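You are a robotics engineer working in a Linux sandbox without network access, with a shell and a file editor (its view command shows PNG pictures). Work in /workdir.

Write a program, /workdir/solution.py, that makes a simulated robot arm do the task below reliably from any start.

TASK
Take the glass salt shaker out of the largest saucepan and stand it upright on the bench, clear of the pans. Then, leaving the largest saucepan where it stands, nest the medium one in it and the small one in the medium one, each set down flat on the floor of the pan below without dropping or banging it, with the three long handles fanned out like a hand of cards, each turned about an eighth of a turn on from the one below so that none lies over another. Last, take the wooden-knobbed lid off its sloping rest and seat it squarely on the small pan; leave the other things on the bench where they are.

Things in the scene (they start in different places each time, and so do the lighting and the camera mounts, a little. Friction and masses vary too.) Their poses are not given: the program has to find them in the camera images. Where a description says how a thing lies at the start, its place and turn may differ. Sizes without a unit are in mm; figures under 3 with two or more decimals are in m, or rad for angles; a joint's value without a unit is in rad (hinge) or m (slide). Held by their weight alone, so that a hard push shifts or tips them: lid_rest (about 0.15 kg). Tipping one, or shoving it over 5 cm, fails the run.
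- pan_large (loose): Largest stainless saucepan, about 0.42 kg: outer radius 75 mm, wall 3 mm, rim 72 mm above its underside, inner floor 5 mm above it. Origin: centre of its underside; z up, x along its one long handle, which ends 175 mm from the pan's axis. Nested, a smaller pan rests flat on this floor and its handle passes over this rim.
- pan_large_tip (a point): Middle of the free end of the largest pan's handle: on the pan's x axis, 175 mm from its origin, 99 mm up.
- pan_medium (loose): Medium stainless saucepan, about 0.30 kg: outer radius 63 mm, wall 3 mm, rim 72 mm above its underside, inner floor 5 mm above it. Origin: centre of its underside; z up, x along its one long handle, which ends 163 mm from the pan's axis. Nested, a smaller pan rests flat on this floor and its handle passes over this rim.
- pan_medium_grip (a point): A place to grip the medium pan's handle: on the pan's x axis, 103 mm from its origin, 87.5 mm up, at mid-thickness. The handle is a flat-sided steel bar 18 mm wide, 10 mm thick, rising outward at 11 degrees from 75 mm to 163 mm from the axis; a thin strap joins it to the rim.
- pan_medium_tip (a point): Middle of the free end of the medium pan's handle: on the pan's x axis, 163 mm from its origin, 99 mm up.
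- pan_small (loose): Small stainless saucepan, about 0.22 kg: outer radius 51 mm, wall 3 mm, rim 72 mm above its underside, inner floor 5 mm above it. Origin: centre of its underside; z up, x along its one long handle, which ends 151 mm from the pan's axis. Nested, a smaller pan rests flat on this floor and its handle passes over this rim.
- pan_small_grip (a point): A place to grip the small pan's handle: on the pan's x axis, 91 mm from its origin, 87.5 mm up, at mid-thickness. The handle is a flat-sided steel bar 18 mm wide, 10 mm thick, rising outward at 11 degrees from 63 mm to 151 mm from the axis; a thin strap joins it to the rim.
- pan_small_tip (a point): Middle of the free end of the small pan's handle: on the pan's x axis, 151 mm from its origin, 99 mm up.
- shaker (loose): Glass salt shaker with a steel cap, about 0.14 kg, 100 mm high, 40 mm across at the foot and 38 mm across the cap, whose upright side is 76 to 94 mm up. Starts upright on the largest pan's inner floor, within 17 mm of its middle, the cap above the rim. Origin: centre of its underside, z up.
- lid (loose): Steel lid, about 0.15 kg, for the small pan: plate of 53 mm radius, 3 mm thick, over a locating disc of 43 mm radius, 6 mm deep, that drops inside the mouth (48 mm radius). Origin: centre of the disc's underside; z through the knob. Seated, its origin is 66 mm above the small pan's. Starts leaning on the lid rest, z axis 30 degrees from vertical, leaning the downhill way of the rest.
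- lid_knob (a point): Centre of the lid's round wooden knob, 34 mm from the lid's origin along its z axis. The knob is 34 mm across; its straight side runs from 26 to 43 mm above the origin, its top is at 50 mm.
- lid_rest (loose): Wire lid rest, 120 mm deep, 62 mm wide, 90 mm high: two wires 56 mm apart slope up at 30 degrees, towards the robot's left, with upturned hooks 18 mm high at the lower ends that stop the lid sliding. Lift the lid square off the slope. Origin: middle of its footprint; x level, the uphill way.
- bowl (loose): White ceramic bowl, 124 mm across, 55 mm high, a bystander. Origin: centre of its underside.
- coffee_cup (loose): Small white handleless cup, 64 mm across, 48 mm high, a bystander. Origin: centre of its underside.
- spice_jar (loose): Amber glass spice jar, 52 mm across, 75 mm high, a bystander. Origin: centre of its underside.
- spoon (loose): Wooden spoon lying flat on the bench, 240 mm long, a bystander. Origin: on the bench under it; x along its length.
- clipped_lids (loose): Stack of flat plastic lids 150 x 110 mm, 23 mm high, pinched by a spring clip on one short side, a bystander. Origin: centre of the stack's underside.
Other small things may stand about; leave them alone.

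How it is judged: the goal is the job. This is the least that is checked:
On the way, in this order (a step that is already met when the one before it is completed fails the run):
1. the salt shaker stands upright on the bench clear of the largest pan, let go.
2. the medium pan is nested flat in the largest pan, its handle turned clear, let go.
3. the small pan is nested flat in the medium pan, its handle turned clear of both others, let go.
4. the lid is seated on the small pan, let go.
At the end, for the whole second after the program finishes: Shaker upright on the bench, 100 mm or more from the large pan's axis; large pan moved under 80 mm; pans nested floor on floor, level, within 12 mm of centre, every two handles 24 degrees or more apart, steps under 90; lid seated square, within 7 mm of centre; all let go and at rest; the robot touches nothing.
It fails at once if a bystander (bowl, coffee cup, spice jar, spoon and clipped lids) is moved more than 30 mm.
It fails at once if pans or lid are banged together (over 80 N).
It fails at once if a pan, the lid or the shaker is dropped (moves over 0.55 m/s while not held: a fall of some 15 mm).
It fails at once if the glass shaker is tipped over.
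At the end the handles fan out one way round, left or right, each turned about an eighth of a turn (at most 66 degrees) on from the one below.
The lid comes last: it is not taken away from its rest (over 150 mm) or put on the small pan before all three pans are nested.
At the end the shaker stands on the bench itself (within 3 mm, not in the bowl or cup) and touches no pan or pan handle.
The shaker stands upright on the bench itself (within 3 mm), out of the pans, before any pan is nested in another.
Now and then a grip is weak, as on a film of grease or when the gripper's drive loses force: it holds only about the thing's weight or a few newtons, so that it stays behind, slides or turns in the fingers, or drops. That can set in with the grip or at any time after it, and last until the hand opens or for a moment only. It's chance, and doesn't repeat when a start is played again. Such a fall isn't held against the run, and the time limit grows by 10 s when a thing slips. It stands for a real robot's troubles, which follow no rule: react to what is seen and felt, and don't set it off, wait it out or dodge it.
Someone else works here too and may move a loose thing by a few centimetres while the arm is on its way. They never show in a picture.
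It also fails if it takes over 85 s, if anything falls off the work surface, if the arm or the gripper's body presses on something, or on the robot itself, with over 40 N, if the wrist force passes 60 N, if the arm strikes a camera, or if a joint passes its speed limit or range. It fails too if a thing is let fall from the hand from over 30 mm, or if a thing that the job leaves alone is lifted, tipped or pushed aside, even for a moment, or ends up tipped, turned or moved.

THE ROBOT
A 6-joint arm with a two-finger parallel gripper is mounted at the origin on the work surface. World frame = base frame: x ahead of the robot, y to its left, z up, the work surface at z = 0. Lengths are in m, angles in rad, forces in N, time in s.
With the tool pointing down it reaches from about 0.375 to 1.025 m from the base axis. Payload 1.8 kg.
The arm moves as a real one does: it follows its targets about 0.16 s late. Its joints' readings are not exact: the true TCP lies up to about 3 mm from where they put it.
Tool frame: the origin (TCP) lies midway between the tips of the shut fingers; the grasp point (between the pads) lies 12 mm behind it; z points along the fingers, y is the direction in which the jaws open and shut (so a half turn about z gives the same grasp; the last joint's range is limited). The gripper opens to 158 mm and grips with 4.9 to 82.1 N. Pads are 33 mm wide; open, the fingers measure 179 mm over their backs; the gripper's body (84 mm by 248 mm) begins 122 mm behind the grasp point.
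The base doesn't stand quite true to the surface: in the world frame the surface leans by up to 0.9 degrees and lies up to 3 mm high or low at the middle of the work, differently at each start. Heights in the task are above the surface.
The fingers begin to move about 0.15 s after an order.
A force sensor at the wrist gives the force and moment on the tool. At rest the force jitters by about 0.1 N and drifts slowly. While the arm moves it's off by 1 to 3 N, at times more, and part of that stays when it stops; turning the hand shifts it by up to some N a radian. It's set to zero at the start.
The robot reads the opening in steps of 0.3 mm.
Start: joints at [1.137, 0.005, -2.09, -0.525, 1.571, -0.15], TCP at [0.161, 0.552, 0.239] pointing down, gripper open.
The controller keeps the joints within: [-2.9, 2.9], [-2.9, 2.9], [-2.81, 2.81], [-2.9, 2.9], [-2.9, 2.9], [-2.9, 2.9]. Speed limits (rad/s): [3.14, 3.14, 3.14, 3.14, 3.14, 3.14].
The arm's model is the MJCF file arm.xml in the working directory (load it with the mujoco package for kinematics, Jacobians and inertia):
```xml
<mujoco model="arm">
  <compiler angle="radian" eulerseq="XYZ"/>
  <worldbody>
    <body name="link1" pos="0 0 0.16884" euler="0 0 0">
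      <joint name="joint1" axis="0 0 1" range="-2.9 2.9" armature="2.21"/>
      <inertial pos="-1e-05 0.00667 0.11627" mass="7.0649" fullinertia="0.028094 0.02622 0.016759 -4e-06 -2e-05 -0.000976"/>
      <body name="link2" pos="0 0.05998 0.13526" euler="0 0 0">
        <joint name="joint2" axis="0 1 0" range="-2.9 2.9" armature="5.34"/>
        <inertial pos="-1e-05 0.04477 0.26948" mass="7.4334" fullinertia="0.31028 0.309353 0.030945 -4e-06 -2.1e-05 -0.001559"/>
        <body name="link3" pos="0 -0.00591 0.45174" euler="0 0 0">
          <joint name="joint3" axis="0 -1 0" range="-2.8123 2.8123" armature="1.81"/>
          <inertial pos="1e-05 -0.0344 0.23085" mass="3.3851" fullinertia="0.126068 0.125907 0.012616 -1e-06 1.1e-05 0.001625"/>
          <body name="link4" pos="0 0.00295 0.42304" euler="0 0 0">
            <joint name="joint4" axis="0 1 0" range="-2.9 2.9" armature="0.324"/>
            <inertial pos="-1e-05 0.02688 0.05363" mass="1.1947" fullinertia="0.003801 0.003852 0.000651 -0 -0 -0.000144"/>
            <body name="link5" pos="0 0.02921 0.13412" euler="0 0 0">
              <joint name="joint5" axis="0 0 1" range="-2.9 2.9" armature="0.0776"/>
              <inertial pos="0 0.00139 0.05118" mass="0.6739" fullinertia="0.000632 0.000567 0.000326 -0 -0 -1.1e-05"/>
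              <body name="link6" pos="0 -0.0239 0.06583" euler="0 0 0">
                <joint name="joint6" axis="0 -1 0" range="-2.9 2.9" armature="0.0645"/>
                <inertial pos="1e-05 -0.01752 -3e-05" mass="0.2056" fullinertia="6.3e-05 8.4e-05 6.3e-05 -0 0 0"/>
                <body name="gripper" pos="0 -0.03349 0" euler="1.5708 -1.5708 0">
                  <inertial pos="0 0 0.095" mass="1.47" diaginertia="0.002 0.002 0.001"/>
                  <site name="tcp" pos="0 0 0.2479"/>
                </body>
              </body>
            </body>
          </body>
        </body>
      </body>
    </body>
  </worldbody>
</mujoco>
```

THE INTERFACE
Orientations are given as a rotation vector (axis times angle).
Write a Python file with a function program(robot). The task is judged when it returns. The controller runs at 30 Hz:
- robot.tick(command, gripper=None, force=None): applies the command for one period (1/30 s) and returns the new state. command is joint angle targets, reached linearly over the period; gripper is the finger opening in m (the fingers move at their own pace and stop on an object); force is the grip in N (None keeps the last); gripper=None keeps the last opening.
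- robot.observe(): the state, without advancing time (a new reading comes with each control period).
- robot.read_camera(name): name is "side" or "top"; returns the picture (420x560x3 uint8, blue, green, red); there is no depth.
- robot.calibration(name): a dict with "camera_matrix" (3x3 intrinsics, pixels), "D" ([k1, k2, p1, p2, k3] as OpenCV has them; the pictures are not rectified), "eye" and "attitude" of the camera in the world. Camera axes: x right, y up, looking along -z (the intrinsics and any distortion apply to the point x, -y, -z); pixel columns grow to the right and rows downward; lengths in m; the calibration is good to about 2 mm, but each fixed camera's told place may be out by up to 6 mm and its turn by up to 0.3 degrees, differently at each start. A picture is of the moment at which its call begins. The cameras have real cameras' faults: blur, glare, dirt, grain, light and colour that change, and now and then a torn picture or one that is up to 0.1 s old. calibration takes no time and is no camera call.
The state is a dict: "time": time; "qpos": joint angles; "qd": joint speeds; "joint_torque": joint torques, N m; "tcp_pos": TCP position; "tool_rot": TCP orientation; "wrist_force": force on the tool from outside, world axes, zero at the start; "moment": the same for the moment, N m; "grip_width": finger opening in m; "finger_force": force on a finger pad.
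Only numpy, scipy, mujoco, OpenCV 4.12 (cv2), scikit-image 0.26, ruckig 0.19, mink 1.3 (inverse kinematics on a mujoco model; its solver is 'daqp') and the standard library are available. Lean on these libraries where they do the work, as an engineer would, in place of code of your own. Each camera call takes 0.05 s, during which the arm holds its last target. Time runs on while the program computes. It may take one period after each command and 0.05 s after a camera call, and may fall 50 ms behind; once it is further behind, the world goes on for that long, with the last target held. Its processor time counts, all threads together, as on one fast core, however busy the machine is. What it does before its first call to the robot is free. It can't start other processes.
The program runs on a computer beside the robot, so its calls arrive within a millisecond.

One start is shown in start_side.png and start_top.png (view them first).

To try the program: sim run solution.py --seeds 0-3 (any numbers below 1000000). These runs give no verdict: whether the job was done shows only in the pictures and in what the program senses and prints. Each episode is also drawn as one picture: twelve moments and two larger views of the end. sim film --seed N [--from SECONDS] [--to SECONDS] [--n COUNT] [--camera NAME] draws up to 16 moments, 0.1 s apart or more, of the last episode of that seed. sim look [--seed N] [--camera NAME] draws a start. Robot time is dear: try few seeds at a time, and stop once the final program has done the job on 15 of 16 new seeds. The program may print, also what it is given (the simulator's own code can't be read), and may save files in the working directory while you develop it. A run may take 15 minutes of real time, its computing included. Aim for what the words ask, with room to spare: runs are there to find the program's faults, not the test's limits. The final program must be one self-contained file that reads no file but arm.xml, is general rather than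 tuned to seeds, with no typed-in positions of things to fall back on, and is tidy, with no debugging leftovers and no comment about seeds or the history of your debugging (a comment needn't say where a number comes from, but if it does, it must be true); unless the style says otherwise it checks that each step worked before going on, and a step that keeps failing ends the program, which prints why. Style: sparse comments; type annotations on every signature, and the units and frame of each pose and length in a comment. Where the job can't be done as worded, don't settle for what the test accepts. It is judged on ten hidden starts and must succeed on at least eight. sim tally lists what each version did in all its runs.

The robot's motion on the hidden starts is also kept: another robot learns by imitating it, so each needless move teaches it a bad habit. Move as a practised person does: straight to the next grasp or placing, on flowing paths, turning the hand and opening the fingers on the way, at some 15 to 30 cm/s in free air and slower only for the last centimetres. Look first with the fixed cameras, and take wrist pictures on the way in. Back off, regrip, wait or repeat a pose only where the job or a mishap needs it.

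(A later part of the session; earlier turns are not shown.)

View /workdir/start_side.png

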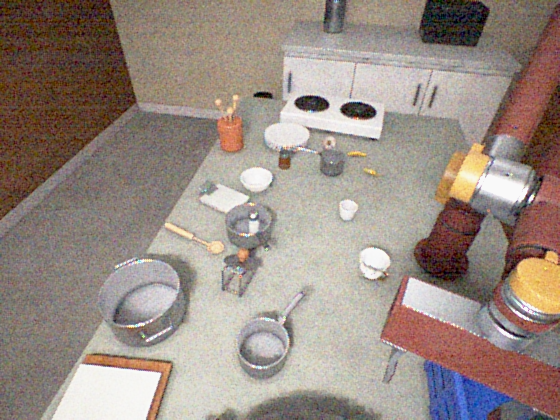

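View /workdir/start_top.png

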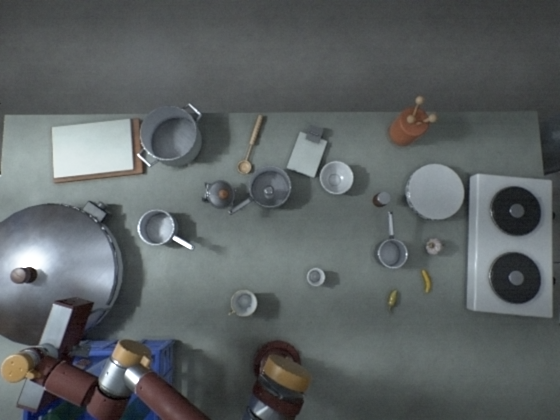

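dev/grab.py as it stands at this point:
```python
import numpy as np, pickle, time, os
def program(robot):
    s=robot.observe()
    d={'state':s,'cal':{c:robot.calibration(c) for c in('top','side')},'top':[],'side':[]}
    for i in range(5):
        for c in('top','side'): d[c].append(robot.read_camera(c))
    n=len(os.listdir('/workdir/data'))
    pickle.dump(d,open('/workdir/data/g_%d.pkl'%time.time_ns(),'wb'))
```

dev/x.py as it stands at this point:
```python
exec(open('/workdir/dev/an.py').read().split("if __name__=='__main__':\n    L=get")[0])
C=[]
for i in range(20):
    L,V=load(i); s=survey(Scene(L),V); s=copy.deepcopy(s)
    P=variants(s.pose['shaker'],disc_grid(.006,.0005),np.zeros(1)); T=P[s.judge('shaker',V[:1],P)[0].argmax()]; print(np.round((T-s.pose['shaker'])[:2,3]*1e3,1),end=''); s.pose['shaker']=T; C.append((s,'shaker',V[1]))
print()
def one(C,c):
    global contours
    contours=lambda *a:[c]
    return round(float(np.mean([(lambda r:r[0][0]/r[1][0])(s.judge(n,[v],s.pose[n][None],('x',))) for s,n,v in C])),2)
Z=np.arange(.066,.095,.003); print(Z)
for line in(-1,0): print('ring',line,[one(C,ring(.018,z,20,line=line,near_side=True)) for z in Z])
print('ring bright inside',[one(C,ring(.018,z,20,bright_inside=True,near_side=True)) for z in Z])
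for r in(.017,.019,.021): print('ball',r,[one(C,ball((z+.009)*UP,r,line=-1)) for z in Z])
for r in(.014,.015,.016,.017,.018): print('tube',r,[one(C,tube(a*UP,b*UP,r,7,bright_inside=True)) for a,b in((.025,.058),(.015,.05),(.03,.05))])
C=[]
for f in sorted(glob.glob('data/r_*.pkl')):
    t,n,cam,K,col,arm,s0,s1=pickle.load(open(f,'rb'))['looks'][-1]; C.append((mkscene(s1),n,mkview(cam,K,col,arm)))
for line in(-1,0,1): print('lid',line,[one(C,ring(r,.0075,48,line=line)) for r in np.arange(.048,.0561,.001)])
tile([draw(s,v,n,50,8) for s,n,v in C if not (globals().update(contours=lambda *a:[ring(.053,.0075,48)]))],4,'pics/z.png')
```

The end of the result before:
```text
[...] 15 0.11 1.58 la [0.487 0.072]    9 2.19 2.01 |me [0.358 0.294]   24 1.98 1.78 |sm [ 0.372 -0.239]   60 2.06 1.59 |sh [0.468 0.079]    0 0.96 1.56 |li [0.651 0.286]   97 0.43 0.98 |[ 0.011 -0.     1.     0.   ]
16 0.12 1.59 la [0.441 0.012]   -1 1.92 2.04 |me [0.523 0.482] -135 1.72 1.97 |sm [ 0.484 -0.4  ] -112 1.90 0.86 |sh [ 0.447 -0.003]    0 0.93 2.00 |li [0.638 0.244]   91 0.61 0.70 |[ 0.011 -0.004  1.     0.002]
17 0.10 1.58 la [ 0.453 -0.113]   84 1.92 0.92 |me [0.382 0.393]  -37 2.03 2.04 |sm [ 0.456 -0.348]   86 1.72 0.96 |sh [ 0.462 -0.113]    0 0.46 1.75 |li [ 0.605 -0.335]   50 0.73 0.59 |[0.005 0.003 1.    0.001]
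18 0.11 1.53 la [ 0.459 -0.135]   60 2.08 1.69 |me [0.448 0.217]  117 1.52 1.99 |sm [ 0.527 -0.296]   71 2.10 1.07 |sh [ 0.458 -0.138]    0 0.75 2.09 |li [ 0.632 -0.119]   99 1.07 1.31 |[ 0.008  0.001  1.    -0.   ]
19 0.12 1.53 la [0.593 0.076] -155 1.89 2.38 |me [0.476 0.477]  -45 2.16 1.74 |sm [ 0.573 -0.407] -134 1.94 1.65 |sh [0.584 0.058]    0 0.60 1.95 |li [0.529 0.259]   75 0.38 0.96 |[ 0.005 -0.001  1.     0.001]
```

```bash
cd /workdir; sed -i 's/range(5)/range(2)/' dev/grab.py; sim run dev/grab.py --seeds 100-139 | grep -c ran; i=20; for f in $(ls data/g_*.pkl); do mv $f data/s$i.pkl; i=$((i+1)); done
cat dev/a_vision.py dev/b_motion.py dev/c_job.py > solution.py
cat > dev/x.py <<'E'
exec(open('/workdir/dev/an.py').read().split("if __name__=='__main__':\n    L=get")[0])
import multiprocessing as mp
def run(i):
    L,V=load(i); s=Scene(L); out=[]
    for n in PAN_RADIUS:
        R=[]
        for p in rim_candidates(s,n,V[0]):
            t=copy.deepcopy(s); t.introduce(n,'bench',t.resting(n,'bench',p,0.)); e=[t.measure(n,v,('rim','wall')) for v in V]
            h=t.judge(n,V,variants(t.pose[n],np.zeros((1,2)),np.radians(np.arange(0,360,2))),('handle',))[0].max()
            w=t.judge(n,V[1:],t.pose[n][None],('wall',))[0][0]; wh=whiteness(t,n,V)
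            sh=np.linalg.norm((t.pose['side']-s.pose['side'])[:3,3])*1e3
            R.append((sum(e)+h+w-4*max(wh,0),np.array([*e,h,w,wh,sh]),t))
        R.sort(key=lambda r:-r[0]); s=R[0][2]; find_handle(s,n,V); out.append((R[0][0]-R[1][0],i,n,R[0][1].round(2),R[1][1].round(2)))
    return out
with mp.Pool(4) as p: O=sum(p.map(run,range(60)),[])
for o in sorted(O,key=lambda o:o[0])[:25]: print('%.2f'%o[0],*o[1:])
print(np.percentile([o[3] for o in O],[0,5,50,95,100],axis=0))
E
OPENBLAS_NUM_THREADS=1 python dev/x.py
```

```text
40
0.00 58 small [ 1.17  1.61  0.34  0.25 -0.44  1.74] [ 1.18  1.58  0.36  0.24 -0.43  1.21]
0.01 22 medium [ 1.43  1.06  0.67  0.52 -0.21  1.83] [ 1.44  1.06  0.65  0.53 -0.19  1.11]
0.03 49 small [ 1.26  1.11  0.71  0.5  -0.35  1.19] [ 1.25  1.09  0.7   0.5  -0.35  0.13]
0.05 55 medium [ 1.41  1.62  1.06  0.35 -0.48  1.62] [ 1.37  1.64  1.01  0.38 -0.48  4.03]
0.05 44 small [ 1.25  1.15  1.2   0.32 -0.2   0.1 ] [ 1.19  1.13  1.19  0.36 -0.2   1.33]
0.06 31 medium [ 1.28  1.14  0.2   0.68 -0.25  0.98] [ 1.24  1.13  0.19  0.67 -0.25  1.64]
0.07 12 medium [ 1.25  1.47  1.06  0.08 -0.3   1.84] [ 1.26  1.43  1.06  0.04 -0.3   3.34]
0.07 53 small [ 1.44  0.78  0.45  0.35 -0.06  0.2 ] [ 1.42  0.76  0.43  0.35 -0.08  1.31]
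0.08 10 small [ 1.38  1.33  0.4   0.7  -0.25  1.11] [ 1.36  1.33  0.35  0.69 -0.25  0.41]
0.12 16 medium [ 1.19  1.36  0.96  0.29 -0.26  1.69] [ 1.14  1.24  1.    0.3  -0.26  3.67]
0.19 25 medium [ 1.49  1.49  0.89  0.75 -0.26  0.73] [ 1.33  1.5   0.88  0.74 -0.27  1.79]
0.81 2 medium [ 1.21  0.51  0.64  0.02 -0.24  0.48] [ 1.42  1.35 -0.06 -0.01  0.28  2.78]
1.10 14 medium [ 1.37  0.83  0.59 -0.   -0.21  0.49] [ 1.4   1.11  0.13 -0.23  0.18  2.89]
1.24 58 medium [ 1.26  0.6   0.67  0.1  -0.04  2.34] [ 1.37  0.79 -0.23 -0.19  0.09  2.04]
1.35 58 large [ 0.83  0.86  0.41  0.15 -0.02  2.77] [ 0.21  0.19  0.52 -0.02 -0.11  1.59]
1.39 50 medium [ 1.24  1.03  0.48 -0.08 -0.34  0.64] [ 0.95  0.77  0.1  -0.23  0.08  3.28]
1.52 57 medium [ 1.27  0.74  0.25  0.36 -0.21  0.37] [ 1.39  0.81 -0.08 -0.48  0.13  2.63]
1.57 5 small [ 0.7   1.52  1.07  0.25 -0.27  1.66] [ 0.71  0.8   0.4   0.06 -0.32  3.75]
1.72 40 large [ 1.1   1.21  0.17  0.33 -0.25  4.28] [ 0.41  0.28  0.36  0.03 -0.21  2.62]
1.73 39 medium [ 1.45  0.45  1.18 -0.09 -0.04  0.65] [ 0.36  0.27  0.88 -0.25 -0.07  1.16]
1.79 37 medium [ 1.47  0.82  0.55  0.21 -0.02  0.36] [ 1.23  0.8   0.04 -0.16  0.16  3.19]
1.81 18 medium [ 1.2   1.46  0.62  0.19 -0.46  0.4 ] [ 1.4   0.96  0.07 -0.19  0.14  3.12]
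1.82 39 large [ 1.15  1.06  0.66  0.15 -0.19  1.35] [ 0.32  0.2   0.6   0.08 -0.06  3.18]
1.86 27 medium [ 1.45  0.96  0.51  0.26 -0.14  0.26] [ 1.46  1.22  0.02 -0.15  0.31  2.47]
1.93 5 medium [ 1.45  0.89  0.87  0.11 -0.25  0.19] [ 1.45  0.78  0.01 -0.2   0.16  2.36]
[[ 0.7    0.45   0.13  -0.29  -0.56   0.07 ]
 [ 1.1    0.76   0.378 -0.    -0.451  0.19 ]
 [ 1.425  1.38   0.87   0.32  -0.23   1.06 ]
 [ 1.57   1.73   1.18   0.64  -0.04   4.191]
 [ 1.6    1.85   1.23   0.75   0.12   6.35 ]]
```

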